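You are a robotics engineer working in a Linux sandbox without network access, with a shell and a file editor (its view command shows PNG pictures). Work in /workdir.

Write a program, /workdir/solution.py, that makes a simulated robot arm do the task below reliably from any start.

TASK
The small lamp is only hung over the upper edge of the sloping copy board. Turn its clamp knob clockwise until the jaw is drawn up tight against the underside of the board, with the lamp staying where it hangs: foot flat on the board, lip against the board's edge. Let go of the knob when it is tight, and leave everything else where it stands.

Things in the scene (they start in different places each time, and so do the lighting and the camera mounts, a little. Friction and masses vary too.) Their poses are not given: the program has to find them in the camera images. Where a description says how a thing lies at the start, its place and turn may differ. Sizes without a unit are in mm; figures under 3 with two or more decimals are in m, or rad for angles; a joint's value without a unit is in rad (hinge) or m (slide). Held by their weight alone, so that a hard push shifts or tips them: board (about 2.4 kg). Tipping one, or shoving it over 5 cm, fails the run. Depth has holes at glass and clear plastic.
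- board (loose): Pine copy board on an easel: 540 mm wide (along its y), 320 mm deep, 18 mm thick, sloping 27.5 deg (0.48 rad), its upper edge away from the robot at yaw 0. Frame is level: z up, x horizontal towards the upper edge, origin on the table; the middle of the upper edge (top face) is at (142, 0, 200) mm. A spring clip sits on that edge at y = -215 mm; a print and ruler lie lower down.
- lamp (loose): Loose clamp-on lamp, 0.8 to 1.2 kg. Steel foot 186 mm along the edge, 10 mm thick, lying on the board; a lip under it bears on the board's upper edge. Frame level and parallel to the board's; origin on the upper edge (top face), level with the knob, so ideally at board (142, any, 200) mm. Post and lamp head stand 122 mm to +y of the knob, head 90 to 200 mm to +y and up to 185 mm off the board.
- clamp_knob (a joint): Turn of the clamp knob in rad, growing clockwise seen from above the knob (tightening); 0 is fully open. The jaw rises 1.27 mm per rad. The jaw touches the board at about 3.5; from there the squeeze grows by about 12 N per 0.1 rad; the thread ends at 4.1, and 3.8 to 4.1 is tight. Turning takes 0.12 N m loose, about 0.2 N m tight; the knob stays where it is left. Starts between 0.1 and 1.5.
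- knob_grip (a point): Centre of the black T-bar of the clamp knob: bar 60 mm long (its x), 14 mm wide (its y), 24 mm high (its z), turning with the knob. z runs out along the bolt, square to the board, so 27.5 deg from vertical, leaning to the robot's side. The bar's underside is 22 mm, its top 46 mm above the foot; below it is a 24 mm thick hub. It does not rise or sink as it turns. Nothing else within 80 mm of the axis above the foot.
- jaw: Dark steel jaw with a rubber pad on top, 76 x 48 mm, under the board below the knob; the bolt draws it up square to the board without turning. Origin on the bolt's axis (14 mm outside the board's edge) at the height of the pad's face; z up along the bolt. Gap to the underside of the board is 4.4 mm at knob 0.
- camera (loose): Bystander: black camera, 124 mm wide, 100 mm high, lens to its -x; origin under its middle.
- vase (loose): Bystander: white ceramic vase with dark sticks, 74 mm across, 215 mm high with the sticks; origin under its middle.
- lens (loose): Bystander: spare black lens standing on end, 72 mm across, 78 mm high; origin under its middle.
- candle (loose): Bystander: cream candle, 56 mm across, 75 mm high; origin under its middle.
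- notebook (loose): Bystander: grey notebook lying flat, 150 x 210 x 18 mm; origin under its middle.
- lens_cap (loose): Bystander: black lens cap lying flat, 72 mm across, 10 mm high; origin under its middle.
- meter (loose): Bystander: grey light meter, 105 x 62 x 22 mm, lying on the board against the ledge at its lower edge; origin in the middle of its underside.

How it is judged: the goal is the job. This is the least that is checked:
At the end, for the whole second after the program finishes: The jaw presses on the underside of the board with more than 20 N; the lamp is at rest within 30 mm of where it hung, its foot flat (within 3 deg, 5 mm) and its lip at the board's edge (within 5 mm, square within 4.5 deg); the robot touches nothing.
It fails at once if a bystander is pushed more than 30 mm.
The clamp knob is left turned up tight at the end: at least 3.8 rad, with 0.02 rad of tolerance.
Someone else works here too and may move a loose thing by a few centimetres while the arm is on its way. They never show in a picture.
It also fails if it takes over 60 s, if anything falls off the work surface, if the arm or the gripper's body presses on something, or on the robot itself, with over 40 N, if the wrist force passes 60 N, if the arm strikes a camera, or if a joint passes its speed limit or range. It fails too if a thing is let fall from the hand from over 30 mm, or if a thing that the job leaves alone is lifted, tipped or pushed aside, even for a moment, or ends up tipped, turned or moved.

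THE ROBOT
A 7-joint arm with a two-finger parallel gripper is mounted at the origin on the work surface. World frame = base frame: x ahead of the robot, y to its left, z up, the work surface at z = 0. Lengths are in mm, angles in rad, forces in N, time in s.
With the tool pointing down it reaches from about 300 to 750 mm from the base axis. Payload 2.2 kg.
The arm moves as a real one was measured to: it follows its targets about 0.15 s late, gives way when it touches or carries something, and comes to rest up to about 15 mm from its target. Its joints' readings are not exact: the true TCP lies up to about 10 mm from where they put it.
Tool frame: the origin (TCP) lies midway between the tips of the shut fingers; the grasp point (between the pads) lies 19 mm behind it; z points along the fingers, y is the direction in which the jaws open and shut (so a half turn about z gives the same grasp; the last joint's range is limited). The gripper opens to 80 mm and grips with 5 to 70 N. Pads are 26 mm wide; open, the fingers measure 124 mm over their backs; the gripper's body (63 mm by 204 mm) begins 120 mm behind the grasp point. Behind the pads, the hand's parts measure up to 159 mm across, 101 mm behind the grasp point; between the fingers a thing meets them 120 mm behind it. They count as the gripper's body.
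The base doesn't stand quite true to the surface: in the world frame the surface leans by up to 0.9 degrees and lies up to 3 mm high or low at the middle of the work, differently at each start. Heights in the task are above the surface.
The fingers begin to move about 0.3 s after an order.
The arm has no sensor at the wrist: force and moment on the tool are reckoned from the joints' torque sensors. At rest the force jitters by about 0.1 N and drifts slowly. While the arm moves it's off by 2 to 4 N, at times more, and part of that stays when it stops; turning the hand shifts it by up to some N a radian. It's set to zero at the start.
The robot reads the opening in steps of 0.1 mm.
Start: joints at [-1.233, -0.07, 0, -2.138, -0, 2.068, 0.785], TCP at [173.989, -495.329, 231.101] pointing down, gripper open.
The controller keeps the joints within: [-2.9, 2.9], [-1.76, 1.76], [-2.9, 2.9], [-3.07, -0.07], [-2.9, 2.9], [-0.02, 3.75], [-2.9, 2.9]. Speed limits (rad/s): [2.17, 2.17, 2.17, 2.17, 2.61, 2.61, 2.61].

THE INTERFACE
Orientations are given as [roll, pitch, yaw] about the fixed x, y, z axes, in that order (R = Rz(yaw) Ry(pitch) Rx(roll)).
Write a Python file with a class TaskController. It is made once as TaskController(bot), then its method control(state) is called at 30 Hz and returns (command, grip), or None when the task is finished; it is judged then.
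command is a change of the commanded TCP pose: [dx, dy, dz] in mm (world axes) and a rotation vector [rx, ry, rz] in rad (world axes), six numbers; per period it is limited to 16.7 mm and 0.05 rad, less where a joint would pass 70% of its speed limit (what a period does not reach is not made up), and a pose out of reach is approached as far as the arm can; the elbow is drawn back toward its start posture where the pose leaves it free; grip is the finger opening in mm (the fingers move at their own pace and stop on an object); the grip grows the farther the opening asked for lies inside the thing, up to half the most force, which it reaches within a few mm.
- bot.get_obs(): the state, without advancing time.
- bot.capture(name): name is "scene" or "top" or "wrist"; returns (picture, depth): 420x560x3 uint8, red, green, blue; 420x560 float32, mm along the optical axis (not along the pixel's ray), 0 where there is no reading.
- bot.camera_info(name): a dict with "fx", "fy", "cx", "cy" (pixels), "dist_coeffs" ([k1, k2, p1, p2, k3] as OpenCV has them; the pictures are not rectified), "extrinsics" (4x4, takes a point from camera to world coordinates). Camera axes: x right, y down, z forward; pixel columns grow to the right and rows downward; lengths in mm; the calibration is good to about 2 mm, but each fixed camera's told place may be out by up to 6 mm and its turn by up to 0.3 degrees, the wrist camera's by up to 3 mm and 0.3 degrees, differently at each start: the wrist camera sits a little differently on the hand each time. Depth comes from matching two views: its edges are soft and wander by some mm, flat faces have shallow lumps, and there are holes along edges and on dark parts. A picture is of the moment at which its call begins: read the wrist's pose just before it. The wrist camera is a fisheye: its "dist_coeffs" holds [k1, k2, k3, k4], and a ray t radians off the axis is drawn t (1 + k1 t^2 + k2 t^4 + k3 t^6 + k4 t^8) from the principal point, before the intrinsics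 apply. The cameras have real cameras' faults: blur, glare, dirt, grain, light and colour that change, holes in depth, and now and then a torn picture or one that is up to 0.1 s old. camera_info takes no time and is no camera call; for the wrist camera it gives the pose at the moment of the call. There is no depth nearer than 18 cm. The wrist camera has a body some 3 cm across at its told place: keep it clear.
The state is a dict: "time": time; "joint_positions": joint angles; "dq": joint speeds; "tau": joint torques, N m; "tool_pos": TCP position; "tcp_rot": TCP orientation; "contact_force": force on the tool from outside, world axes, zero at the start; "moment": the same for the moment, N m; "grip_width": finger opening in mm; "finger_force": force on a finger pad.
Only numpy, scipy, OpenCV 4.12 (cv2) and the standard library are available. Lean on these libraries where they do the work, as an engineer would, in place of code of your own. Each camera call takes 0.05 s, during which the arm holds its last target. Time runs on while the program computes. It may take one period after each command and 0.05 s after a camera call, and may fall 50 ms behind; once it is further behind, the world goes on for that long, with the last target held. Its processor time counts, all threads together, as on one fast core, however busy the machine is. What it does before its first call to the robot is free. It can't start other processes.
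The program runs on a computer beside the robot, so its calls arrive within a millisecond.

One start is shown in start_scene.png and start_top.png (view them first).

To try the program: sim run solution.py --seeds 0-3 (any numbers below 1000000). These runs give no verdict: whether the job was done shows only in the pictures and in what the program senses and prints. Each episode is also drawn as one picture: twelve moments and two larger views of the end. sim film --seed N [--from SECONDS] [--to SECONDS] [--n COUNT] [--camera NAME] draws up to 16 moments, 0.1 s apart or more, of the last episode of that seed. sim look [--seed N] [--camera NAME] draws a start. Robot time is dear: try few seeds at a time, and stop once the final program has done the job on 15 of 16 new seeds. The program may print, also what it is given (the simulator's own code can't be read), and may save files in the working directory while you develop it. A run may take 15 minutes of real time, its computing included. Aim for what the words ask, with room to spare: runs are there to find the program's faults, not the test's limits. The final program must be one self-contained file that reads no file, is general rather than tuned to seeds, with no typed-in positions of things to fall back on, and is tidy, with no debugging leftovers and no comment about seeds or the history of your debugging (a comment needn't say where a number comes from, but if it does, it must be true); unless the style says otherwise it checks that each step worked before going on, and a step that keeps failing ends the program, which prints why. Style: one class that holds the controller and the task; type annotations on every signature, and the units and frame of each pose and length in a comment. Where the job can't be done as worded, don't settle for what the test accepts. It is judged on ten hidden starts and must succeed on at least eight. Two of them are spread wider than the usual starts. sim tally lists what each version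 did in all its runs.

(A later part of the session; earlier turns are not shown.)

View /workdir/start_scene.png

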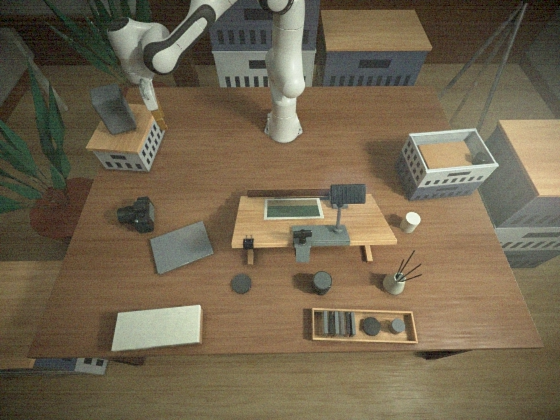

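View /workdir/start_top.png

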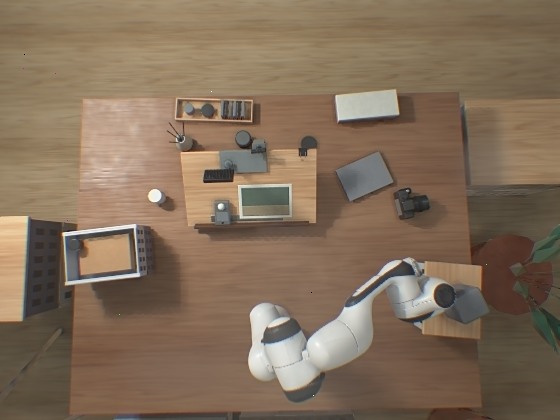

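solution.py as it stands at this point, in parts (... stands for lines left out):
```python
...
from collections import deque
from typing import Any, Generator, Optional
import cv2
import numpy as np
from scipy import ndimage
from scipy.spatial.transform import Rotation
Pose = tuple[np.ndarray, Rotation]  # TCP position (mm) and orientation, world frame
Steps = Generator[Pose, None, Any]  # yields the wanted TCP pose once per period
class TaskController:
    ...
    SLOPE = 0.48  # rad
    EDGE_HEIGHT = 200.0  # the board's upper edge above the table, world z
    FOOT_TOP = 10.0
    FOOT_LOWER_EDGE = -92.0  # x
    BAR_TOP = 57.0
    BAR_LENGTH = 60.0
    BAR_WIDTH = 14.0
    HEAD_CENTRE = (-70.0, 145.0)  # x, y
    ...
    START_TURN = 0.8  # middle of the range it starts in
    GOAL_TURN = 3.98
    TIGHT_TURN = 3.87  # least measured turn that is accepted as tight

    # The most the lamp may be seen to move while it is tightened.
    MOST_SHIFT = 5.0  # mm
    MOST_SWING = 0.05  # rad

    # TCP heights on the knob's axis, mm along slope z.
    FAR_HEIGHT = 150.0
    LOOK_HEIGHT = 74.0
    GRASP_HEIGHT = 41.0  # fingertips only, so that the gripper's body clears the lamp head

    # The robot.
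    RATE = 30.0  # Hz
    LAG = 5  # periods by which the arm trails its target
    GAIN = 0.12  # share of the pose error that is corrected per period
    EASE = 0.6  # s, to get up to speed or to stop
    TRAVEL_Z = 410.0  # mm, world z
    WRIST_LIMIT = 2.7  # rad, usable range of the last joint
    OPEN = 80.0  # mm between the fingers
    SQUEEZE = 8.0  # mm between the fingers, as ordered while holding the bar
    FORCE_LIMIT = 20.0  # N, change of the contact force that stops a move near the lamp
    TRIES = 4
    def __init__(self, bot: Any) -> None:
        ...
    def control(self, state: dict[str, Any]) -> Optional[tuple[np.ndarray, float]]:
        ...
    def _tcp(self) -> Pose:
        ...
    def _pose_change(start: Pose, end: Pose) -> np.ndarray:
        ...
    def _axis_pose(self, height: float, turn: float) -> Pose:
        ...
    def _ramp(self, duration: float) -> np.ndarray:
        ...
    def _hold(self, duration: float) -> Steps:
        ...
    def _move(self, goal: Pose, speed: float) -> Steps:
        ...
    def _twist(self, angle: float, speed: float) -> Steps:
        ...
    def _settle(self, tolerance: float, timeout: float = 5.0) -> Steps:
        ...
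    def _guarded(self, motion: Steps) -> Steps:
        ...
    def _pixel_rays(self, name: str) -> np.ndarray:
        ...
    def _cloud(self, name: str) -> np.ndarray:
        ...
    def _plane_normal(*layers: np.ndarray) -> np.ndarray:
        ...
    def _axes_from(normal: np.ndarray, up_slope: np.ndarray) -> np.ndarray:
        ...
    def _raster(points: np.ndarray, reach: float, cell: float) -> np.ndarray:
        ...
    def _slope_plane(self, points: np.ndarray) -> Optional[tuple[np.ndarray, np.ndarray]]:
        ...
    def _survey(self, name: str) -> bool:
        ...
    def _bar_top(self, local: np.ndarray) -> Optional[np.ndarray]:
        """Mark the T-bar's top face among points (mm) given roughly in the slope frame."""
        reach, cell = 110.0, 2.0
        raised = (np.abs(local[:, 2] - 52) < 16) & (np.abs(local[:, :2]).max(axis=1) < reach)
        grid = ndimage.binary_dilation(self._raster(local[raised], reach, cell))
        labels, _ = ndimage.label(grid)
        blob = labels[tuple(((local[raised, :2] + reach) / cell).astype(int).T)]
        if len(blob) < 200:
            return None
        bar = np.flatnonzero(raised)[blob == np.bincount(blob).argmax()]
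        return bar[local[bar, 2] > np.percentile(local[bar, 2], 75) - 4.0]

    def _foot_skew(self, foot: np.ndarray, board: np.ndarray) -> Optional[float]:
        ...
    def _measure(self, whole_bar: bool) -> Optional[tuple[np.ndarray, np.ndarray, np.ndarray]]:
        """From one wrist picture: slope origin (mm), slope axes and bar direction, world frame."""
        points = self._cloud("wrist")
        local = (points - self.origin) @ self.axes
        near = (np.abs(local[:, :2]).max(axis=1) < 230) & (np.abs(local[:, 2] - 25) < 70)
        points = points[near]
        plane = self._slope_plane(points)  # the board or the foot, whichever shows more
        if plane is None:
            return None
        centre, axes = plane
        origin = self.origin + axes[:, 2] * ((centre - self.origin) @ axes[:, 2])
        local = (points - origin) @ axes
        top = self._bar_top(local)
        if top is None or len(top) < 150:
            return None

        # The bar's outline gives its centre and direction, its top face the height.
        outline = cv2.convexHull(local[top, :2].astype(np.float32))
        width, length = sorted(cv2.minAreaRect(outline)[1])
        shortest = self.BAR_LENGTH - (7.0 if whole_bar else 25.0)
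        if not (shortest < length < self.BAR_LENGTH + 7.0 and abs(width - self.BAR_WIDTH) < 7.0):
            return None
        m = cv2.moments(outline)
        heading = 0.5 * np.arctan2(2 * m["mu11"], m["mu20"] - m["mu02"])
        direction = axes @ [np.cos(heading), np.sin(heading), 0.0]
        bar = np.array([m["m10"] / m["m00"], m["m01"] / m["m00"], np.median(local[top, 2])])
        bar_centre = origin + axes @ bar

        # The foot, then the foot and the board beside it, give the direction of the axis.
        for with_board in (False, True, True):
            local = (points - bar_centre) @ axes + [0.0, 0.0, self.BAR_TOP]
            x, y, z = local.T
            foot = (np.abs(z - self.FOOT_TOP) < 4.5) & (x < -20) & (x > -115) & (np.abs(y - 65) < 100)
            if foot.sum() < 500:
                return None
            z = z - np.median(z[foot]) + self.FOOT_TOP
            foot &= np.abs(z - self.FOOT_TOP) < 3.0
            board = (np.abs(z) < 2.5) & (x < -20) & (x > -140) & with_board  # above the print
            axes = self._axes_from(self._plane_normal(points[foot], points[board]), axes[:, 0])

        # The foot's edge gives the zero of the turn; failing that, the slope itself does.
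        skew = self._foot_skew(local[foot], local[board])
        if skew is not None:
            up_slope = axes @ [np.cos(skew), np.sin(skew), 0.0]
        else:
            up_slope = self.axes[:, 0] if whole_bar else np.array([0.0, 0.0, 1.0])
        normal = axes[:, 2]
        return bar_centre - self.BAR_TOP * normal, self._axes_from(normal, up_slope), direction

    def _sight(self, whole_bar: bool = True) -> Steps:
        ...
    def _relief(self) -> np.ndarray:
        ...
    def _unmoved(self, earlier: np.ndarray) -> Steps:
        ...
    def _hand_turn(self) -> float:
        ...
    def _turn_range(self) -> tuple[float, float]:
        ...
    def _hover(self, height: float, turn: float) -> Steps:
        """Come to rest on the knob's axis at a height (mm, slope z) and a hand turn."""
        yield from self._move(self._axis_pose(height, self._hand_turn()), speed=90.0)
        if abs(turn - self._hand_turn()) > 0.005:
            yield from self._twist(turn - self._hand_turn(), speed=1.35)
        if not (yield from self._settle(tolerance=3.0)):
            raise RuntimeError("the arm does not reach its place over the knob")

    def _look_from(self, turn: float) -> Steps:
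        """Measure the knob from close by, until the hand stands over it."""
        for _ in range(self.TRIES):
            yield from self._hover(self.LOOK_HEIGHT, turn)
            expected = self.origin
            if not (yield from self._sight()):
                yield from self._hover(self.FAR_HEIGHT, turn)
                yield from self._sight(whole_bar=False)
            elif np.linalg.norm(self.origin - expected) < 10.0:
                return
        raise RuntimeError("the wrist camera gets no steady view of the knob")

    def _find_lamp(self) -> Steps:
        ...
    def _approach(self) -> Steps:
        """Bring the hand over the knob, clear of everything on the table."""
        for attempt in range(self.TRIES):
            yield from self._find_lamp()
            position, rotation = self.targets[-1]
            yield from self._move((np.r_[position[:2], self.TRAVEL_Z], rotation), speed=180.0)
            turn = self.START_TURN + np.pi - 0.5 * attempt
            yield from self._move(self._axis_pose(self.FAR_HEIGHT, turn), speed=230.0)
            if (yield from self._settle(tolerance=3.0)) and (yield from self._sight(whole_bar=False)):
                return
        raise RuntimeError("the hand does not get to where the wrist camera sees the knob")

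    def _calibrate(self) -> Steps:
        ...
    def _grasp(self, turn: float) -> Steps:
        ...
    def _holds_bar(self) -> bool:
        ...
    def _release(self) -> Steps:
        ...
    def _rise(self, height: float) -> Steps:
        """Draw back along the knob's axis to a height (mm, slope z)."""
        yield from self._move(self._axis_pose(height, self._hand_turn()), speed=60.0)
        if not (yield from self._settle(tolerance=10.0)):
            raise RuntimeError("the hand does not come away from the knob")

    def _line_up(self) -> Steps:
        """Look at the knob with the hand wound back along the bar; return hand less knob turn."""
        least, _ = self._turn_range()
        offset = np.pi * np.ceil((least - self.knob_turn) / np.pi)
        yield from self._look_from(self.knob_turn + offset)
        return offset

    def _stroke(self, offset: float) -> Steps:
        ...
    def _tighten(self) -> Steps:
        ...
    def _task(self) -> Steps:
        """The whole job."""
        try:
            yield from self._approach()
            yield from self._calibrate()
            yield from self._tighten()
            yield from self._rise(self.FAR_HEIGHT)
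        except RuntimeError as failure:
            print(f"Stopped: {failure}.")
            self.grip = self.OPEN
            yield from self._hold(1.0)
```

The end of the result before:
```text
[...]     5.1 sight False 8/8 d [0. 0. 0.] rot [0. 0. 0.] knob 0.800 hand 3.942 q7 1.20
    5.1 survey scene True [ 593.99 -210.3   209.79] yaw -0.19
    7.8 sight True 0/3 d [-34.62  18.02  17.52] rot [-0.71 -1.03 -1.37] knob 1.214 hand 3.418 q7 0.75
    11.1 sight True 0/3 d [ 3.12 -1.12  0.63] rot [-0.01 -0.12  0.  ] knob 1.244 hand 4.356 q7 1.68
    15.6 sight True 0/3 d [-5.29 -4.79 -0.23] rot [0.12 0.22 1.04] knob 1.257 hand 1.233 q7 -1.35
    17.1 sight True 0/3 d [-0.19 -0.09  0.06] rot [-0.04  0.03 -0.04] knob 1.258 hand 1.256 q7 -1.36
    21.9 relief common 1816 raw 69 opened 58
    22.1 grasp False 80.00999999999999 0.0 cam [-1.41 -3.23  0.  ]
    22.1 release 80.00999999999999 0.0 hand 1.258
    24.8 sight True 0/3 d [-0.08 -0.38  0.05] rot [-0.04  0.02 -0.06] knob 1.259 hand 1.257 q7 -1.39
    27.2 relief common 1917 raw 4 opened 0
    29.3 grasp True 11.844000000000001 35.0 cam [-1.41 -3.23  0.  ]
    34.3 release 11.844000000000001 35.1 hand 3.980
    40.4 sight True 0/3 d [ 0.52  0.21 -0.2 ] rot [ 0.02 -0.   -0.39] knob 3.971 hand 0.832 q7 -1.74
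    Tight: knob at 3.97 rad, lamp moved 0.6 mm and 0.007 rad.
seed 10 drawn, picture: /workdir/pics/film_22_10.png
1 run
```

```bash
cd /workdir; python3 - <<'E'
s=open('solution.py').read()
def rep(a,b):
    global s
    assert s.count(a)==1,a
    s=s.replace(a,b)
rep("FAR_HEIGHT = 150.0","FAR_HEIGHT = 200.0  # above the lamp head")
rep('''    def _look_from(''','''    def _overview(self, turn: float) -> Steps:
        """Find the knob from high up, with the fingers set back out of the view; say if found."""
        position, rotation = self._axis_pose(self.FAR_HEIGHT, turn)
        yield from self._move((position - rotation.apply([60.0, 0.0, 0.0]), rotation), speed=230.0)
        return (yield from self._settle(tolerance=4.0)) and (yield from self._sight(whole_bar=False))

    def _look_from(''')
rep('''                yield from self._hover(self.FAR_HEIGHT, turn)
                yield from self._sight(whole_bar=False)
''','''                yield from self._rise(self.FAR_HEIGHT)
                yield from self._overview(turn)
''')
rep('''            turn = self.START_TURN + np.pi - 0.5 * attempt
            yield from self._move(self._axis_pose(self.FAR_HEIGHT, turn), speed=230.0)
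            if (yield from self._settle(tolerance=3.0)) and (yield from self._sight(whole_bar=False)):
''','''            if (yield from self._overview(self.START_TURN + np.pi - 0.5 * attempt)):
''')
rep("self._hand_turn()), speed=60.0)","self._hand_turn()), speed=70.0)")
rep("Lengths are in mm, angles","Lengths are in mm, angles") 
rep('''        """Look at the knob with the hand wound back along the bar; return hand less knob turn."""''','''        """Wind the hand back along the bar and look; return its turn minus the knob's (rad)."""''')
rep('''        """From one wrist picture: slope origin (mm), slope axes and bar direction, world frame."""
''','''        """From one wrist picture: slope origin (mm), slope axes and bar direction, world frame.

        Without whole_bar, a rough answer from a partly hidden bar is good enough.
        """
''')
rep('''"""Mark the T-bar's top face among points (mm) given roughly in the slope frame."""''','''"""Indices of the T-bar's top face among points (mm) given roughly in the slope frame."""''')
rep('''        """The whole job."""''','''        """The whole job; a step that keeps failing ends it, with the fingers open."""''')
open('solution.py','w').write(s)
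E
cat solution.py wrap.py > dev.py
cat dev.py - > dev3.py <<'E'
B2=TaskController
class TaskController(B2):
    once=True
    def _survey(s,n):
        r=super()._survey(n); s.origin=s.origin+[35,-35,0]; return r
    def _look_from(s,t):
        if s.once:
            s.once=False; s.origin=s.origin+s.axes@[-20,-30,0]
        return (yield from super()._look_from(t))
E
sim run dev3.py --seeds 10-11; cat solution.py
```

```text
seed 10: ran (35.0 s, 0.07 s of it while the program computed)
  peaks (forces smoothed over 0.04 s; joint_speed as a share of its limit): {'wrist_N': 6.07, 'joint_speed': 0.55}
  printed:
    0.1 survey scene True [ 593.82 -209.93  209.68] yaw -0.19
    3.7 sight True 0/3 d [-32.28  14.4   18.73] rot [-0.91 -0.94 -1.76] knob 1.245 hand 3.911 q7 1.19
    7.3 sight True 0/3 d [20.52 31.01 -0.64] rot [ 0.06 -0.04 -0.  ] knob 1.236 hand 4.387 q7 1.61
    9.5 sight True 0/3 d [0.34 1.4  0.02] rot [ 0.11 -0.08 -0.  ] knob 1.231 hand 4.387 q7 1.73
    14.0 sight True 0/3 d [-5.29 -4.86 -0.03] rot [0.11 0.22 1.41] knob 1.262 hand 1.270 q7 -1.30
    15.5 sight True 0/3 d [-0.12 -0.41 -0.  ] rot [-0.04  0.02 -0.07] knob 1.259 hand 1.261 q7 -1.36
    18.4 relief common 1918 raw 4 opened 0
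    20.5 grasp True 11.844000000000001 35.0 cam [-1.56 -3.19  0.  ]
    25.5 release 11.844000000000001 35.1 hand 3.980
    31.6 sight True 0/3 d [ 0.36  0.09 -0.11] rot [-0.03  0.03 -0.51] knob 3.968 hand 0.830 q7 -1.74
    Tight: knob at 3.97 rad, lamp moved 0.4 mm and 0.009 rad.
seed 11: ran (38.68 s, 0.05 s of it while the program computed)
  peaks (forces smoothed over 0.04 s; joint_speed as a share of its limit): {'wrist_N': 8.87, 'joint_speed': 0.56}
  printed:
    0.1 survey scene True [639.08 -47.98 205.85] yaw -0.27
    5.0 sight True 0/3 d [-30.62  27.01  20.29] rot [-0.45 -1.51 -0.84] knob 0.603 hand 3.927 q7 1.81
    8.5 sight True 0/3 d [17.66 32.15 -0.09] rot [0.29 0.01 0.  ] knob 0.608 hand 3.745 q7 1.72
    10.5 sight True 0/3 d [-0.3   0.98 -0.12] rot [0.06 0.02 0.  ] knob 0.599 hand 3.745 q7 1.81
    14.9 sight True 0/3 d [ 3.83 -2.04 -0.08] rot [ 0.49 -0.29  1.18] knob 0.617 hand 0.624 q7 -1.25
    16.4 sight True 0/3 d [ 0.07 -0.32 -0.  ] rot [-0.04  0.    0.16] knob 0.619 hand 0.620 q7 -1.30
    21.2 relief common 2158 raw 13 opened 0
    23.3 grasp True 11.844000000000001 35.0 cam [-2.18 -0.03  0.  ]
    29.2 release 11.844000000000001 35.1 hand 3.980
    35.3 sight True 0/3 d [ 0.02  0.12 -0.08] rot [ 0.   -0.01 -0.42] knob 3.976 hand 0.831 q7 -1.06
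    Tight: knob at 3.98 rad, lamp moved 0.1 mm and 0.007 rad.
seed 10 drawn, picture: /workdir/pics/film_24_10.png
seed 11 drawn, picture: /workdir/pics/film_24_11.png
2 run
"""Tighten the clamp knob of a lamp that hangs over the edge of a sloping board.

The fixed cameras find the lamp roughly. The wrist camera then measures the knob's
axis and turn from two sides, which cancels the error of its own mount. The fingertips
take the T-bar, the hand turns about the knob's axis, and a last look checks the result.

Lengths are in mm, angles in rad, forces in N, times in s.
World frame: the robot's base. Slope frame: origin where the knob's axis meets the plane
of the board's top face, x up the slope, y along the upper edge, z out along the bolt.
A "turn", of the knob or of the hand, is clockwise about slope z and is 0 along slope x.
"""
from collections import deque
from typing import Any, Generator, Optional

import cv2
import numpy as np
from scipy import ndimage
from scipy.spatial.transform import Rotation

Pose = tuple[np.ndarray, Rotation]  # TCP position (mm) and orientation, world frame
Steps = Generator[Pose, None, Any]  # yields the wanted TCP pose once per period


class TaskController:
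    """Perception, pose servo and the sequence of the task."""

    # The board and the lamp; mm in the slope frame unless noted.
    SLOPE = 0.48  # rad
    EDGE_HEIGHT = 200.0  # the board's upper edge above the table, world z
    FOOT_TOP = 10.0
    FOOT_LOWER_EDGE = -92.0  # x
    BAR_TOP = 57.0
    BAR_LENGTH = 60.0
    BAR_WIDTH = 14.0
    HEAD_CENTRE = (-70.0, 145.0)  # x, y

    # Turns of the knob, rad.
    START_TURN = 0.8  # middle of the range it starts in
    GOAL_TURN = 3.98
    TIGHT_TURN = 3.87  # least measured turn that is accepted as tight

    # The most the lamp may be seen to move while it is tightened.
    MOST_SHIFT = 5.0  # mm
    MOST_SWING = 0.05  # rad

    # TCP heights on the knob's axis, mm along slope z.
    FAR_HEIGHT = 200.0  # above the lamp head
    LOOK_HEIGHT = 74.0
    GRASP_HEIGHT = 41.0  # fingertips only, so that the gripper's body clears the lamp head

    # The robot.
    RATE = 30.0  # Hz
    LAG = 5  # periods by which the arm trails its target
    GAIN = 0.12  # share of the pose error that is corrected per period
    EASE = 0.6  # s, to get up to speed or to stop
    TRAVEL_Z = 410.0  # mm, world z
    WRIST_LIMIT = 2.7  # rad, usable range of the last joint
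    OPEN = 80.0  # mm between the fingers
    SQUEEZE = 8.0  # mm between the fingers, as ordered while holding the bar
    FORCE_LIMIT = 20.0  # N, change of the contact force that stops a move near the lamp
    TRIES = 4

    def __init__(self, bot: Any) -> None:
        self.bot = bot
        self.rays = {name: self._pixel_rays(name) for name in ("scene", "top", "wrist")}
        self.state: dict[str, Any] = bot.get_obs()
        self.targets: deque[Pose] = deque([self._tcp()], maxlen=self.LAG)
        self.grip = self.OPEN
        self.origin = np.zeros(3)  # origin of the slope frame, mm, world frame
        self.axes = np.eye(3)  # columns: axes of the slope frame in the world frame
        self.knob_turn = self.START_TURN
        self.camera_shift = np.zeros(3)  # error of wrist camera points, mm, tool frame
        self.steps = self._task()

    # ------------------------------------------------------------------ servo

    def control(self, state: dict[str, Any]) -> Optional[tuple[np.ndarray, float]]:
        """Return the pose change (mm and rad, world axes) and finger opening (mm)."""
        self.state = state
        try:
            position, rotation = next(self.steps)
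        except StopIteration:
            return None
        step = self._pose_change(self.targets[-1], (position, rotation))
        error = self._pose_change(self._tcp(), self.targets[0])
        if state["grip_width"] < self.OPEN - 10.0:
            # On the bar, the knob guides the yielding arm: only the turn is corrected.
            axis = self.axes[:, 2]
            error = np.r_[np.zeros(3), axis * (error[3:] @ axis)]
        self.targets.append((position, rotation))
        return step + self.GAIN * error, self.grip

    def _tcp(self) -> Pose:
        """The measured TCP pose."""
        return np.array(self.state["tool_pos"]), Rotation.from_euler("xyz", self.state["tcp_rot"])

    @staticmethod
    def _pose_change(start: Pose, end: Pose) -> np.ndarray:
        """Translation (mm) and rotation vector (rad) from start to end, world axes."""
        return np.r_[end[0] - start[0], (end[1] * start[1].inv()).as_rotvec()]

    def _axis_pose(self, height: float, turn: float) -> Pose:
        """The TCP on the knob's axis at a height (mm, slope z), tool x along that turn."""
        in_slope = Rotation.from_euler("xyz", [np.pi, 0.0, np.pi - turn])
        return self.origin + height * self.axes[:, 2], Rotation.from_matrix(self.axes) * in_slope

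    def _ramp(self, duration: float) -> np.ndarray:
        """A rise from 0 to 1 with a soft start and end, one value per period."""
        count = int(np.ceil(duration * self.RATE))
        time = (np.arange(count) + 0.5) / self.RATE
        pace = np.minimum(np.minimum(time, count / self.RATE - time), self.EASE)
        return np.cumsum(pace) / pace.sum()

    def _hold(self, duration: float) -> Steps:
        """Keep the present target."""
        for _ in range(int(duration * self.RATE)):
            yield self.targets[-1]

    def _move(self, goal: Pose, speed: float) -> Steps:
        """Go straight to the goal at a mean speed in mm/s."""
        position, rotation = self.targets[-1]
        change = self._pose_change((position, rotation), goal)
        duration = max(np.linalg.norm(change[:3]) / speed, np.linalg.norm(change[3:]) / 0.7, 0.3)
        for share in self._ramp(duration):
            yield position + share * change[:3], Rotation.from_rotvec(share * change[3:]) * rotation

    def _twist(self, angle: float, speed: float) -> Steps:
        """Turn the hand clockwise about its own axis at a top speed in rad/s."""
        position, rotation = self.targets[-1]
        for share in self._ramp(abs(angle) / speed + self.EASE):
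            yield position, rotation * Rotation.from_rotvec([0.0, 0.0, share * angle])

    def _settle(self, tolerance: float, timeout: float = 5.0) -> Steps:
        """Wait for the TCP to stay within tolerance (mm) of its target; say if it did."""
        calm = 0
        for _ in range(int(timeout * self.RATE)):
            yield self.targets[-1]
            error = self._pose_change(self._tcp(), self.targets[-1])
            near = np.linalg.norm(error[:3]) < tolerance and np.linalg.norm(error[3:]) < 0.015
            calm = calm + 1 if near else 0
            if calm >= 7:
                return True
        return False

    def _guarded(self, motion: Steps) -> Steps:
        """Run a motion, but stop it if the hand meets resistance; say if it ran through."""
        unloaded = np.array(self.state["contact_force"])
        for pose in motion:
            if np.linalg.norm(self.state["contact_force"] - unloaded) > self.FORCE_LIMIT:
                return False
            yield pose
        return True

    # ------------------------------------------------------------- perception

    def _pixel_rays(self, name: str) -> np.ndarray:
        """Each pixel's ray in the camera frame, scaled to a depth of 1."""
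        info = self.bot.camera_info(name)
        matrix = np.array([[info["fx"], 0, info["cx"]], [0, info["fy"], info["cy"]], [0, 0, 1.0]])
        pixels = np.mgrid[:420, :560][::-1].reshape(2, -1).T.astype(float)[:, None].copy()
        undistort = cv2.fisheye.undistortPoints if name == "wrist" else cv2.undistortPoints
        flat = undistort(pixels, matrix, np.array(info["dist_coeffs"], float))[:, 0]
        return np.c_[flat, np.ones(len(flat))]

    def _cloud(self, name: str) -> np.ndarray:
        """A fresh depth picture as points, mm, world frame."""
        extrinsics = np.array(self.bot.camera_info(name)["extrinsics"])
        depth = self.bot.capture(name)[1].ravel()
        seen = depth > 0
        points = self.rays[name][seen] * depth[seen, None]
        if name == "wrist":
            extrinsics[:3, 3] -= self._tcp()[1].apply(self.camera_shift)
        return points @ extrinsics[:3, :3].T + extrinsics[:3, 3]

    @staticmethod
    def _plane_normal(*layers: np.ndarray) -> np.ndarray:
        """The upward normal shared by parallel layers of points."""
        centred = np.vstack([layer - layer.mean(axis=0) for layer in layers if len(layer)])
        normal = np.linalg.eigh(centred.T @ centred)[1][:, 0]
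        return normal * np.sign(normal[2])

    @staticmethod
    def _axes_from(normal: np.ndarray, up_slope: np.ndarray) -> np.ndarray:
        """Slope axes (columns, world frame) with z on the normal and x nearest to up_slope."""
        along_edge = np.cross(normal, up_slope)
        along_edge /= np.linalg.norm(along_edge)
        return np.column_stack([np.cross(along_edge, normal), along_edge, normal])

    @staticmethod
    def _raster(points: np.ndarray, reach: float, cell: float) -> np.ndarray:
        """Which cells of an x-y grid, reach mm to each side of the origin, hold a point."""
        size = int(2 * reach / cell)
        index = np.floor((points[:, :2] + reach) / cell).astype(int)
        index = index[((index >= 0) & (index < size)).all(axis=1)]
        grid = np.zeros((size, size), np.uint8)
        grid[index[:, 0], index[:, 1]] = 1
        return grid

    def _slope_plane(self, points: np.ndarray) -> Optional[tuple[np.ndarray, np.ndarray]]:
        """A point (mm) and the axes of the largest plane with the board's slope, world frame."""
        if len(points) < 1000:
            return None
        sample = points[:: len(points) // 8000 + 1]
        best = (0, np.zeros(3), 0.0)
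        for yaw in np.arange(-1.2, 1.2, 0.03):
            normal = Rotation.from_euler("yz", [-self.SLOPE, yaw]).apply([0.0, 0.0, 1.0])
            heights = sample @ normal
            votes = np.bincount(((heights - heights.min()) / 5.0).astype(int))
            if votes.max() > best[0]:
                best = (votes.max(), normal, heights.min() + 5.0 * (votes.argmax() + 0.5))
        _, normal, level = best
        for band in (5.0, 4.0, 4.0, 3.0):
            layer = sample[np.abs(sample @ normal - level) < band]
            if len(layer) < 200:
                return None
            normal = self._plane_normal(layer)
            level = layer.mean(axis=0) @ normal
        if abs(np.arccos(normal[2]) - self.SLOPE) > 0.08:
            return None
        return layer.mean(axis=0), self._axes_from(normal, np.array([0.0, 0.0, 1.0]))

    def _survey(self, name: str) -> bool:
        """Place the slope frame roughly, from a fixed camera; say if the lamp was found."""
        points = self._cloud(name)
        radius = np.hypot(points[:, 0], points[:, 1])
        points = points[(points[:, 0] > 150) & (radius < 950) & (np.abs(points[:, 2] - 220) < 180)]
        plane = self._slope_plane(points)
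        if plane is None:
            return False
        centre, axes = plane
        on_edge = centre + axes[:, 0] * (self.EDGE_HEIGHT - centre[2]) / axes[2, 0]
        local = (points - on_edge) @ axes
        knob = local[(np.abs(local[:, 2] - 50) < 15) & (np.abs(local[:, 0] - 14) < 70)]
        head = local[np.abs(local[:, 2] - 155) < 35][:, :2] - self.HEAD_CENTRE

        # The knob is the bump on the upper edge that has the lamp head beside it.
        reach, cell = 450.0, 5.0
        knob_score = ndimage.uniform_filter(self._raster(knob, reach, cell) * 1.0, (11, 11))
        head_score = ndimage.uniform_filter(self._raster(head, reach, cell) * 1.0, (13, 23))
        score = knob_score * head_score
        peak = np.unravel_index(score.argmax(), score.shape)
        if knob_score[peak] < 0.08 or head_score[peak] < 0.1:
            return False
        spot = (np.array(peak) + 0.5) * cell - reach
        spot = np.median(knob[np.linalg.norm(knob[:, :2] - spot, axis=1) < 45, :2], axis=0)
        self.origin, self.axes = on_edge + axes[:, :2] @ spot, axes
        return True

    def _bar_top(self, local: np.ndarray) -> Optional[np.ndarray]:
        """Indices of the T-bar's top face among points (mm) given roughly in the slope frame."""
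        reach, cell = 110.0, 2.0
        raised = (np.abs(local[:, 2] - 52) < 16) & (np.abs(local[:, :2]).max(axis=1) < reach)
        grid = ndimage.binary_dilation(self._raster(local[raised], reach, cell))
        labels, _ = ndimage.label(grid)
        blob = labels[tuple(((local[raised, :2] + reach) / cell).astype(int).T)]
        if len(blob) < 200:
            return None
        bar = np.flatnonzero(raised)[blob == np.bincount(blob).argmax()]
        return bar[local[bar, 2] > np.percentile(local[bar, 2], 75) - 4.0]

    def _foot_skew(self, foot: np.ndarray, board: np.ndarray) -> Optional[float]:
        """Anticlockwise angle from slope y to the foot's lower edge; points in mm, slope frame."""
        reach = 160.0
        near_foot, near_board = (
            cv2.dilate(self._raster(layer, reach, 1.0), np.ones((7, 1), np.uint8))
            for layer in (foot, board)
        )
        step = np.argwhere(near_foot & near_board) - reach
        step = step[(np.abs(step[:, 0] - self.FOOT_LOWER_EDGE) < 18) & (np.abs(step[:, 1] - 60) < 75)]
        if len(np.unique(step[:, 1])) < 60:
            return None
        dx, dy = cv2.fitLine(step.astype(np.float32), cv2.DIST_HUBER, 0, 0.01, 0.001).ravel()[:2]
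        return float(np.arctan(-dx / dy))

    def _measure(self, whole_bar: bool) -> Optional[tuple[np.ndarray, np.ndarray, np.ndarray]]:
        """From one wrist picture: slope origin (mm), slope axes and bar direction, world frame.

        Without whole_bar, a rough answer from a partly hidden bar is good enough.
        """
        points = self._cloud("wrist")
        local = (points - self.origin) @ self.axes
        near = (np.abs(local[:, :2]).max(axis=1) < 230) & (np.abs(local[:, 2] - 25) < 70)
        points = points[near]
        plane = self._slope_plane(points)  # the board or the foot, whichever shows more
        if plane is None:
            return None
        centre, axes = plane
        origin = self.origin + axes[:, 2] * ((centre - self.origin) @ axes[:, 2])
        local = (points - origin) @ axes
        top = self._bar_top(local)
        if top is None or len(top) < 150:
            return None

        # The bar's outline gives its centre and direction, its top face the height.
        outline = cv2.convexHull(local[top, :2].astype(np.float32))
        width, length = sorted(cv2.minAreaRect(outline)[1])
        shortest = self.BAR_LENGTH - (7.0 if whole_bar else 25.0)
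        if not (shortest < length < self.BAR_LENGTH + 7.0 and abs(width - self.BAR_WIDTH) < 7.0):
            return None
        m = cv2.moments(outline)
        heading = 0.5 * np.arctan2(2 * m["mu11"], m["mu20"] - m["mu02"])
        direction = axes @ [np.cos(heading), np.sin(heading), 0.0]
        bar = np.array([m["m10"] / m["m00"], m["m01"] / m["m00"], np.median(local[top, 2])])
        bar_centre = origin + axes @ bar

        # The foot, then the foot and the board beside it, give the direction of the axis.
        for with_board in (False, True, True):
            local = (points - bar_centre) @ axes + [0.0, 0.0, self.BAR_TOP]
            x, y, z = local.T
            foot = (np.abs(z - self.FOOT_TOP) < 4.5) & (x < -20) & (x > -115) & (np.abs(y - 65) < 100)
            if foot.sum() < 500:
                return None
            z = z - np.median(z[foot]) + self.FOOT_TOP
            foot &= np.abs(z - self.FOOT_TOP) < 3.0
            board = (np.abs(z) < 2.5) & (x < -20) & (x > -140) & with_board  # above the print
            axes = self._axes_from(self._plane_normal(points[foot], points[board]), axes[:, 0])

        # The foot's edge gives the zero of the turn; failing that, the slope itself does.
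        skew = self._foot_skew(local[foot], local[board])
        if skew is not None:
            up_slope = axes @ [np.cos(skew), np.sin(skew), 0.0]
        else:
            up_slope = self.axes[:, 0] if whole_bar else np.array([0.0, 0.0, 1.0])
        normal = axes[:, 2]
        return bar_centre - self.BAR_TOP * normal, self._axes_from(normal, up_slope), direction

    def _sight(self, whole_bar: bool = True) -> Steps:
        """Update the slope frame and the knob's turn from wrist pictures; say if that worked."""
        views = []
        for _ in range(8):
            view = self._measure(whole_bar)
            yield self.targets[-1]
            if view is None:
                continue
            origin, axes, direction = view
            turn = -np.arctan2(direction @ axes[:, 1], direction @ axes[:, 0])
            turn += np.pi * round((self.knob_turn - turn) / np.pi)  # the bar's ends look alike
            views.append((origin, axes, turn))
            alike = [v for v in views if np.linalg.norm(v[0] - origin) < 1.5 and abs(v[2] - turn) < 0.05]
            if len(alike) >= 3:
                self.origin, axes, self.knob_turn = (np.mean(part, axis=0) for part in zip(*alike))
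                self.axes = Rotation.from_matrix(axes).as_matrix()
                return True
        return False

    def _relief(self) -> np.ndarray:
        """Heights (mm, slope z) of the foot and the board on an x-y grid; NaN where unseen."""
        local = (self._cloud("wrist") - self.origin) @ self.axes
        local = local[np.abs(local[:, 2]) < 28]
        grid = {"bins": (45, 80), "range": ((-180, 0), (-120, 200))}
        total = np.histogram2d(local[:, 0], local[:, 1], weights=local[:, 2], **grid)[0]
        count = np.histogram2d(local[:, 0], local[:, 1], **grid)[0]
        return total / np.where(count > 0, count, np.nan)

    def _unmoved(self, earlier: np.ndarray) -> Steps:
        """Whether the foot and the board still match an earlier relief."""
        for _ in range(3):
            changed = ndimage.binary_opening(np.abs(self._relief() - earlier) > 6.0, np.ones((2, 2)))
            yield self.targets[-1]
            if changed.sum() < 15:
                return True
        return False

    # ------------------------------------------------------------------- task

    def _hand_turn(self) -> float:
        """The hand's turn, counted on the branch on which the last joint puts it."""
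        tool_x = self.targets[-1][1].apply([1.0, 0.0, 0.0]) @ self.axes
        turn = np.pi - np.arctan2(tool_x[1], tool_x[0])
        rough = self.state["joint_positions"][6] + 0.75 * np.pi
        return float(turn + 2 * np.pi * round((rough - turn) / (2 * np.pi)))

    def _turn_range(self) -> tuple[float, float]:
        """The least and the greatest hand turn that the last joint allows."""
        middle = self._hand_turn() - self.state["joint_positions"][6]
        return middle - self.WRIST_LIMIT, middle + self.WRIST_LIMIT

    def _hover(self, height: float, turn: float) -> Steps:
        """Come to rest on the knob's axis at a height (mm, slope z) and a hand turn."""
        yield from self._move(self._axis_pose(height, self._hand_turn()), speed=90.0)
        if abs(turn - self._hand_turn()) > 0.005:
            yield from self._twist(turn - self._hand_turn(), speed=1.35)
        if not (yield from self._settle(tolerance=3.0)):
            raise RuntimeError("the arm does not reach its place over the knob")

    def _overview(self, turn: float) -> Steps:
        """Find the knob from high up, with the fingers set back out of the view; say if found."""
        position, rotation = self._axis_pose(self.FAR_HEIGHT, turn)
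        yield from self._move((position - rotation.apply([60.0, 0.0, 0.0]), rotation), speed=230.0)
        return (yield from self._settle(tolerance=4.0)) and (yield from self._sight(whole_bar=False))

    def _look_from(self, turn: float) -> Steps:
        """Measure the knob from close by, until the hand stands over it."""
        for _ in range(self.TRIES):
            yield from self._hover(self.LOOK_HEIGHT, turn)
            expected = self.origin
            if not (yield from self._sight()):
                yield from self._rise(self.FAR_HEIGHT)
                yield from self._overview(turn)
            elif np.linalg.norm(self.origin - expected) < 10.0:
                return
        raise RuntimeError("the wrist camera gets no steady view of the knob")

    def _find_lamp(self) -> Steps:
        """Find the lamp with a fixed camera."""
        for name in ("scene", "top") * self.TRIES:
            found = self._survey(name)
            yield self.targets[-1]
            if found:
                return
        raise RuntimeError("the fixed cameras do not show the lamp on the board")

    def _approach(self) -> Steps:
        """Bring the hand over the knob, clear of everything on the table."""
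        for attempt in range(self.TRIES):
            yield from self._find_lamp()
            position, rotation = self.targets[-1]
            yield from self._move((np.r_[position[:2], self.TRAVEL_Z], rotation), speed=180.0)
            if (yield from self._overview(self.START_TURN + np.pi - 0.5 * attempt)):
                return
        raise RuntimeError("the hand does not get to where the wrist camera sees the knob")

    def _calibrate(self) -> Steps:
        """Find the wrist camera's sideways error: it turns with the hand, the knob does not."""
        for _ in range(self.TRIES):
            least, greatest = self._turn_range()
            views = []
            for turn in (min(self.knob_turn + np.pi, greatest), max(self.knob_turn, least)):
                yield from self._look_from(turn)
                bar = self.origin + self.BAR_TOP * self.axes[:, 2]
                views.append((bar, self._tcp()[1].as_matrix()[:, :2]))
            (bar_a, tool_a), (bar_b, tool_b) = views
            across = self.axes[:, :2].T
            shift = np.linalg.solve(across @ (tool_a - tool_b), across @ (bar_a - bar_b))
            if np.linalg.norm(shift) < 6.0:  # more than that means the lamp was moved
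                self.camera_shift[:2] = shift
                self.origin = self.origin - tool_b @ shift
                return
        raise RuntimeError("the views of the knob from two sides do not agree")

    def _grasp(self, turn: float) -> Steps:
        """Lower the fingertips round the bar and close them; say if they hold it."""
        relief = self._relief()
        goal = self._axis_pose(self.GRASP_HEIGHT, turn)
        if not (yield from self._guarded(self._move(goal, speed=35.0))):
            return False
        centred = (yield from self._settle(0.7, timeout=3.5)) or (yield from self._settle(2.0, timeout=1.0))
        if not (centred and (yield from self._unmoved(relief))):
            return False
        self.grip = self.BAR_WIDTH + 10.0
        yield from self._hold(0.8)
        for self.grip in np.linspace(self.grip, self.SQUEEZE, 20):
            yield self.targets[-1]
        yield from self._hold(0.5)
        return self._holds_bar()

    def _holds_bar(self) -> bool:
        """Whether the fingers press flat on the bar's sides."""
        return abs(self.state["grip_width"] - self.BAR_WIDTH) < 4.0 and self.state["finger_force"] > 5.0

    def _release(self) -> Steps:
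        """Open the fingers and draw them off the bar."""
        self.grip = self.OPEN
        for _ in range(self.TRIES * 5):
            yield from self._hold(0.2)
            if self.state["grip_width"] > 50.0:
                return (yield from self._rise(self.LOOK_HEIGHT))
        raise RuntimeError("the fingers do not open")

    def _rise(self, height: float) -> Steps:
        """Draw back along the knob's axis to a height (mm, slope z)."""
        yield from self._move(self._axis_pose(height, self._hand_turn()), speed=70.0)
        if not (yield from self._settle(tolerance=10.0)):
            raise RuntimeError("the hand does not come away from the knob")

    def _line_up(self) -> Steps:
        """Wind the hand back along the bar and look; return its turn minus the knob's (rad)."""
        least, _ = self._turn_range()
        offset = np.pi * np.ceil((least - self.knob_turn) / np.pi)
        yield from self._look_from(self.knob_turn + offset)
        return offset

    def _stroke(self, offset: float) -> Steps:
        """Take the bar and turn it toward the goal, as far as the last joint allows."""
        if (yield from self._grasp(self.knob_turn + offset)):
            least, greatest = self._turn_range()
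            # Held the other way round, the bar is only brought to where one stroke can finish.
            goal = least + 0.7 if offset > 0 else self.GOAL_TURN
            end = min(goal + offset, greatest)
            yield from self._guarded(self._twist(end - self._hand_turn(), speed=0.7))
            yield from self._hold(0.5)
            if not self._holds_bar():
                raise RuntimeError("the bar slipped from the fingers, so its turn is unknown")
            self.knob_turn = self._hand_turn() - offset
        yield from self._release()

    def _tighten(self) -> Steps:
        """Turn the knob until it is seen to be tight, and check that the lamp stayed put."""
        offset = yield from self._line_up()
        for _ in range(self.TRIES):
            hung_at, hung_axes = self.origin, self.axes
            yield from self._stroke(offset)
            offset = yield from self._line_up()
            shift = np.linalg.norm(self.origin - hung_at)
            swing = Rotation.from_matrix(hung_axes.T @ self.axes).magnitude()
            report = f"knob at {self.knob_turn:.2f} rad, lamp moved {shift:.1f} mm and {swing:.3f} rad"
            if self.knob_turn >= self.TIGHT_TURN:
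                if shift > self.MOST_SHIFT or swing > self.MOST_SWING:
                    raise RuntimeError(f"the lamp did not stay where it hung: {report}")
                print(f"Tight: {report}.")
                return
        raise RuntimeError(f"the knob does not get tight: {report}")

    def _task(self) -> Steps:
        """The whole job; a step that keeps failing ends it, with the fingers open."""
        try:
            yield from self._approach()
            yield from self._calibrate()
            yield from self._tighten()
            yield from self._rise(self.FAR_HEIGHT)
        except RuntimeError as failure:
            print(f"Stopped: {failure}.")
            self.grip = self.OPEN
            yield from self._hold(1.0)
```

```bash
cd /workdir; python3 - <<'E'
s=open('solution.py').read()
def rep(a,b):
    global s
    assert s.count(a)==1,a
    s=s.replace(a,b)
rep("        # The foot's edge gives the zero of the turn; failing that, the slope itself does.\n","        # The foot's edge gives the zero of the turn. Where it is hidden, a close look\n        # keeps the zero it had, and a rough one takes the line of steepest rise.\n")
rep("# above the print","# up-slope of the print")
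rep("        for self.grip in np.linspace(self.grip, self.SQUEEZE, 20):\n","        for opening in np.linspace(self.grip, self.SQUEEZE, 20):\n            self.grip = opening\n")
open('solution.py','w').write(s)
E
sim run solution.py --seeds 100-107 | grep -v drawn
```

```text
seed 100: ran (36.1 s, 0.07 s of it while the program computed)
  peaks (forces smoothed over 0.04 s; joint_speed as a share of its limit): {'wrist_N': 7.29, 'joint_speed': 0.56}
  printed:
    Tight: knob at 3.98 rad, lamp moved 0.5 mm and 0.003 rad.
seed 101: ran (35.73 s, 0.06 s of it while the program computed)
  peaks (forces smoothed over 0.04 s; joint_speed as a share of its limit): {'wrist_N': 8.24, 'joint_speed': 0.6}
  printed:
    Tight: knob at 3.98 rad, lamp moved 0.6 mm and 0.001 rad.
seed 102: ran (37.38 s, 0.07 s of it while the program computed)
  peaks (forces smoothed over 0.04 s; joint_speed as a share of its limit): {'wrist_N': 8.63, 'joint_speed': 0.57}
  printed:
    Tight: knob at 3.98 rad, lamp moved 0.2 mm and 0.002 rad.
seed 103: ran (34.23 s, 0.06 s of it while the program computed)
  peaks (forces smoothed over 0.04 s; joint_speed as a share of its limit): {'wrist_N': 3.7, 'joint_speed': 0.56}
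  printed:
    Tight: knob at 3.99 rad, lamp moved 0.2 mm and 0.002 rad.
seed 104: ran (35.95 s, 0.05 s of it while the program computed)
  peaks (forces smoothed over 0.04 s; joint_speed as a share of its limit): {'wrist_N': 9.6, 'joint_speed': 0.53}
  printed:
    Tight: knob at 3.98 rad, lamp moved 0.5 mm and 0.005 rad.
seed 105: ran (32.89 s, 0.06 s of it while the program computed)
  peaks (forces smoothed over 0.04 s; joint_speed as a share of its limit): {'wrist_N': 8.11, 'joint_speed': 0.57}
  printed:
    Tight: knob at 3.98 rad, lamp moved 0.1 mm and 0.001 rad.
seed 106: ran (32.98 s, 0.05 s of it while the program computed)
  peaks (forces smoothed over 0.04 s; joint_speed as a share of its limit): {'wrist_N': 4.38, 'joint_speed': 0.57}
  printed:
    Tight: knob at 3.98 rad, lamp moved 0.3 mm and 0.004 rad.
seed 107: ran (33.92 s, 0.05 s of it while the program computed)
  peaks (forces smoothed over 0.04 s; joint_speed as a share of its limit): {'wrist_N': 4.76, 'joint_speed': 0.54}
  printed:
    Tight: knob at 3.98 rad, lamp moved 0.2 mm and 0.003 rad.
8 run
```

```bash
cd /workdir; sim run solution.py --seeds 108-115; sim tally | tail -20
```

```text
seed 108: ran (31.98 s, 0.05 s of it while the program computed)
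  peaks (forces smoothed over 0.04 s; joint_speed as a share of its limit): {'wrist_N': 4.07, 'joint_speed': 0.58}
  printed:
    Tight: knob at 3.98 rad, lamp moved 0.3 mm and 0.001 rad.
seed 109: ran (36.08 s, 0.05 s of it while the program computed)
  peaks (forces smoothed over 0.04 s; joint_speed as a share of its limit): {'wrist_N': 10.33, 'joint_speed': 0.53}
  printed:
    Tight: knob at 3.99 rad, lamp moved 0.6 mm and 0.003 rad.
seed 110: ran (33.75 s, 0.05 s of it while the program computed)
  peaks (forces smoothed over 0.04 s; joint_speed as a share of its limit): {'wrist_N': 9.05, 'joint_speed': 0.52}
  printed:
    Tight: knob at 3.98 rad, lamp moved 0.7 mm and 0.001 rad.
seed 111: ran (34.0 s, 0.05 s of it while the program computed)
  peaks (forces smoothed over 0.04 s; joint_speed as a share of its limit): {'wrist_N': 7.13, 'joint_speed': 0.54}
  printed:
    Tight: knob at 3.98 rad, lamp moved 0.3 mm and 0.004 rad.
seed 112: ran (37.32 s, 0.05 s of it while the program computed)
  peaks (forces smoothed over 0.04 s; joint_speed as a share of its limit): {'wrist_N': 4.92, 'joint_speed': 0.57}
  printed:
    Tight: knob at 3.98 rad, lamp moved 0.2 mm and 0.006 rad.
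seed 113: ran (35.48 s, 0.05 s of it while the program computed)
  peaks (forces smoothed over 0.04 s; joint_speed as a share of its limit): {'wrist_N': 12.32, 'joint_speed': 0.53}
  printed:
    Tight: knob at 3.99 rad, lamp moved 0.3 mm and 0.003 rad.
seed 114: ran (34.18 s, 0.05 s of it while the program computed)
  peaks (forces smoothed over 0.04 s; joint_speed as a share of its limit): {'wrist_N': 5.06, 'joint_speed': 0.54}
  printed:
    Tight: knob at 3.98 rad, lamp moved 0.2 mm and 0.002 rad.
seed 115: ran (37.28 s, 0.05 s of it while the program computed)
  peaks (forces smoothed over 0.04 s; joint_speed as a share of its limit): {'wrist_N': 8.2, 'joint_speed': 0.57}
  printed:
    Tight: knob at 3.98 rad, lamp moved 0.3 mm and 0.004 rad.
seed 108 drawn, picture: /workdir/pics/film_40_108.png
seed 109 drawn, picture: /workdir/pics/film_40_109.png
seed 110 drawn, picture: /workdir/pics/film_40_110.png
seed 111 drawn, picture: /workdir/pics/film_40_111.png
seed 112 drawn, picture: /workdir/pics/film_40_112.png
seed 113 drawn, picture: /workdir/pics/film_40_113.png
seed 114 drawn, picture: /workdir/pics/film_40_114.png
seed 115 drawn, picture: /workdir/pics/film_40_115.png
8 run
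version 1, probe0.py: 4 runs, on seeds 0-3; peak wrist force 0 N, highest fall 0 mm, largest shift of a thing to be left alone 0 mm
version 2, probe1.py: 3 runs, on seeds 0-2; peak wrist force 2 N, highest fall 0 mm, largest shift of a thing to be left alone 0 mm
version 3, dev.py: 3 runs, on seeds 0-2; peak wrist force 13 N, highest fall 0 mm, largest shift of a thing to be left alone 2 mm
version 4, dev.py: 3 runs, on seeds 0-2; peak wrist force 9 N, highest fall 0 mm, largest shift of a thing to be left alone 0 mm
version 5, dev2.py: 1 runs, on seeds 3; peak wrist force 8 N, highest fall 0 mm, largest shift of a thing to be left alone 0 mm
version 6, dev.py: 6 runs, on seeds 4-9; peak wrist force 10 N, highest fall 0 mm, largest shift of a thing to be left alone 0 mm
version 7, dev2.py: 1 runs, on seeds 6; peak wrist force 4 N, highest fall 0 mm, largest shift of a thing to be left alone 0 mm
version 8, dev3.py: 1 runs, on seeds 10; peak wrist force 4 N, highest fall 0 mm, largest shift of a thing to be left alone 0 mm
version 9, dev3.py: 2 runs, on seeds 10-11; peak wrist force 9 N, highest fall 0 mm, largest shift of a thing to be left alone 0 mm
version 10, solution.py as it stands: 16 runs, on seeds 100-115; peak wrist force 12 N, highest fall 0 mm, largest shift of a thing to be left alone 0 mm
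```

View /workdir/pics/film_40_113.png

```bash
cd /workdir; mkdir -p scratch; mv probe*.py v*.py dev*.py off.py wrap.py plot.py v.png w.png d scratch/; rm -rf __pycache__; ls
```

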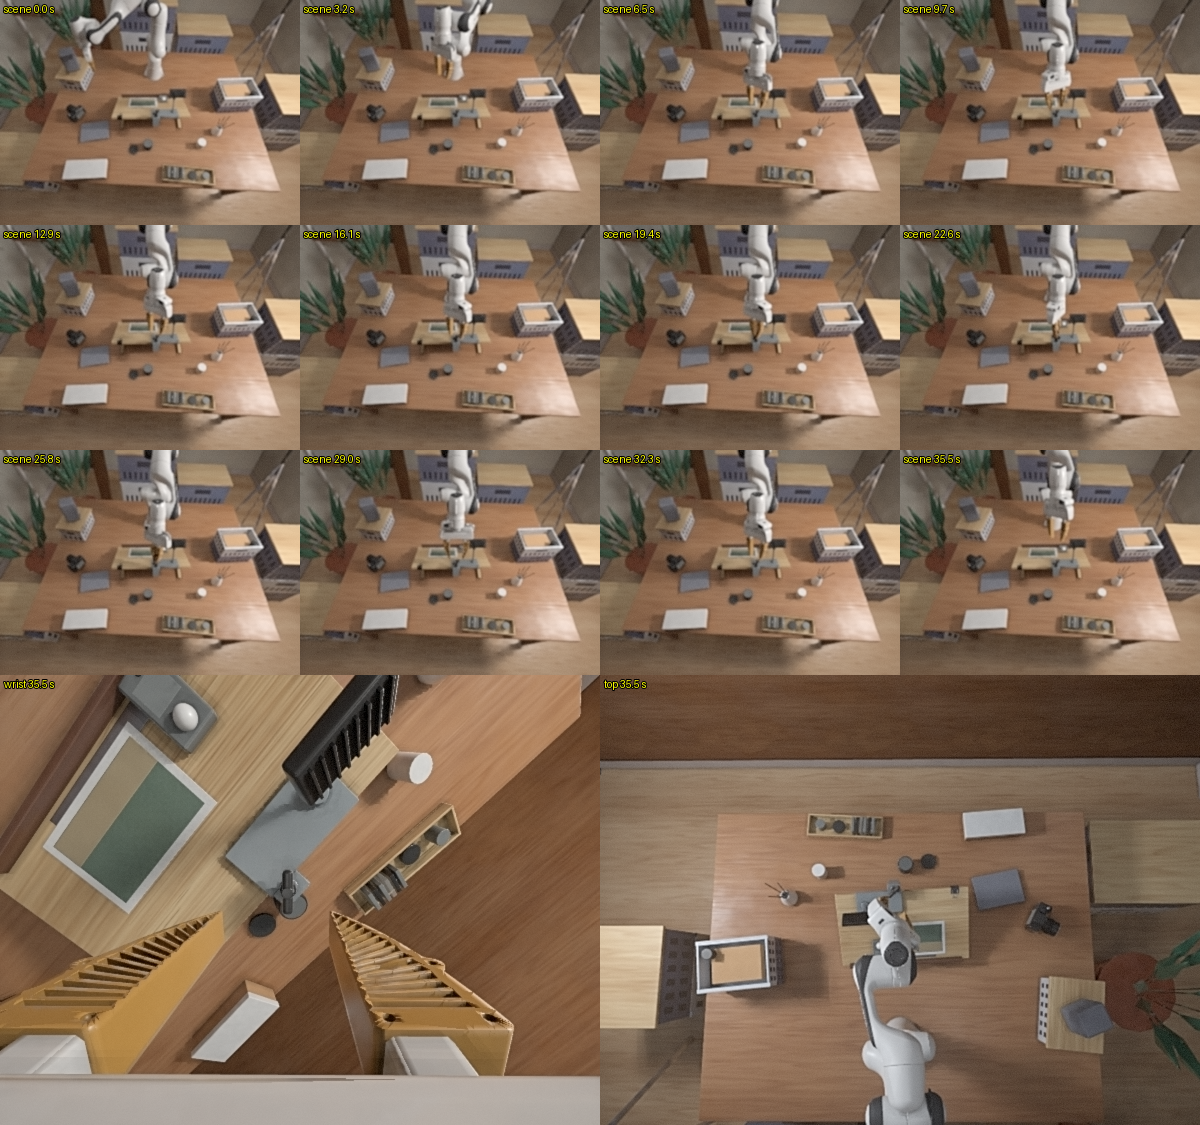

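```text
pics
scratch
solution.py
start_scene.png
start_top.png
```

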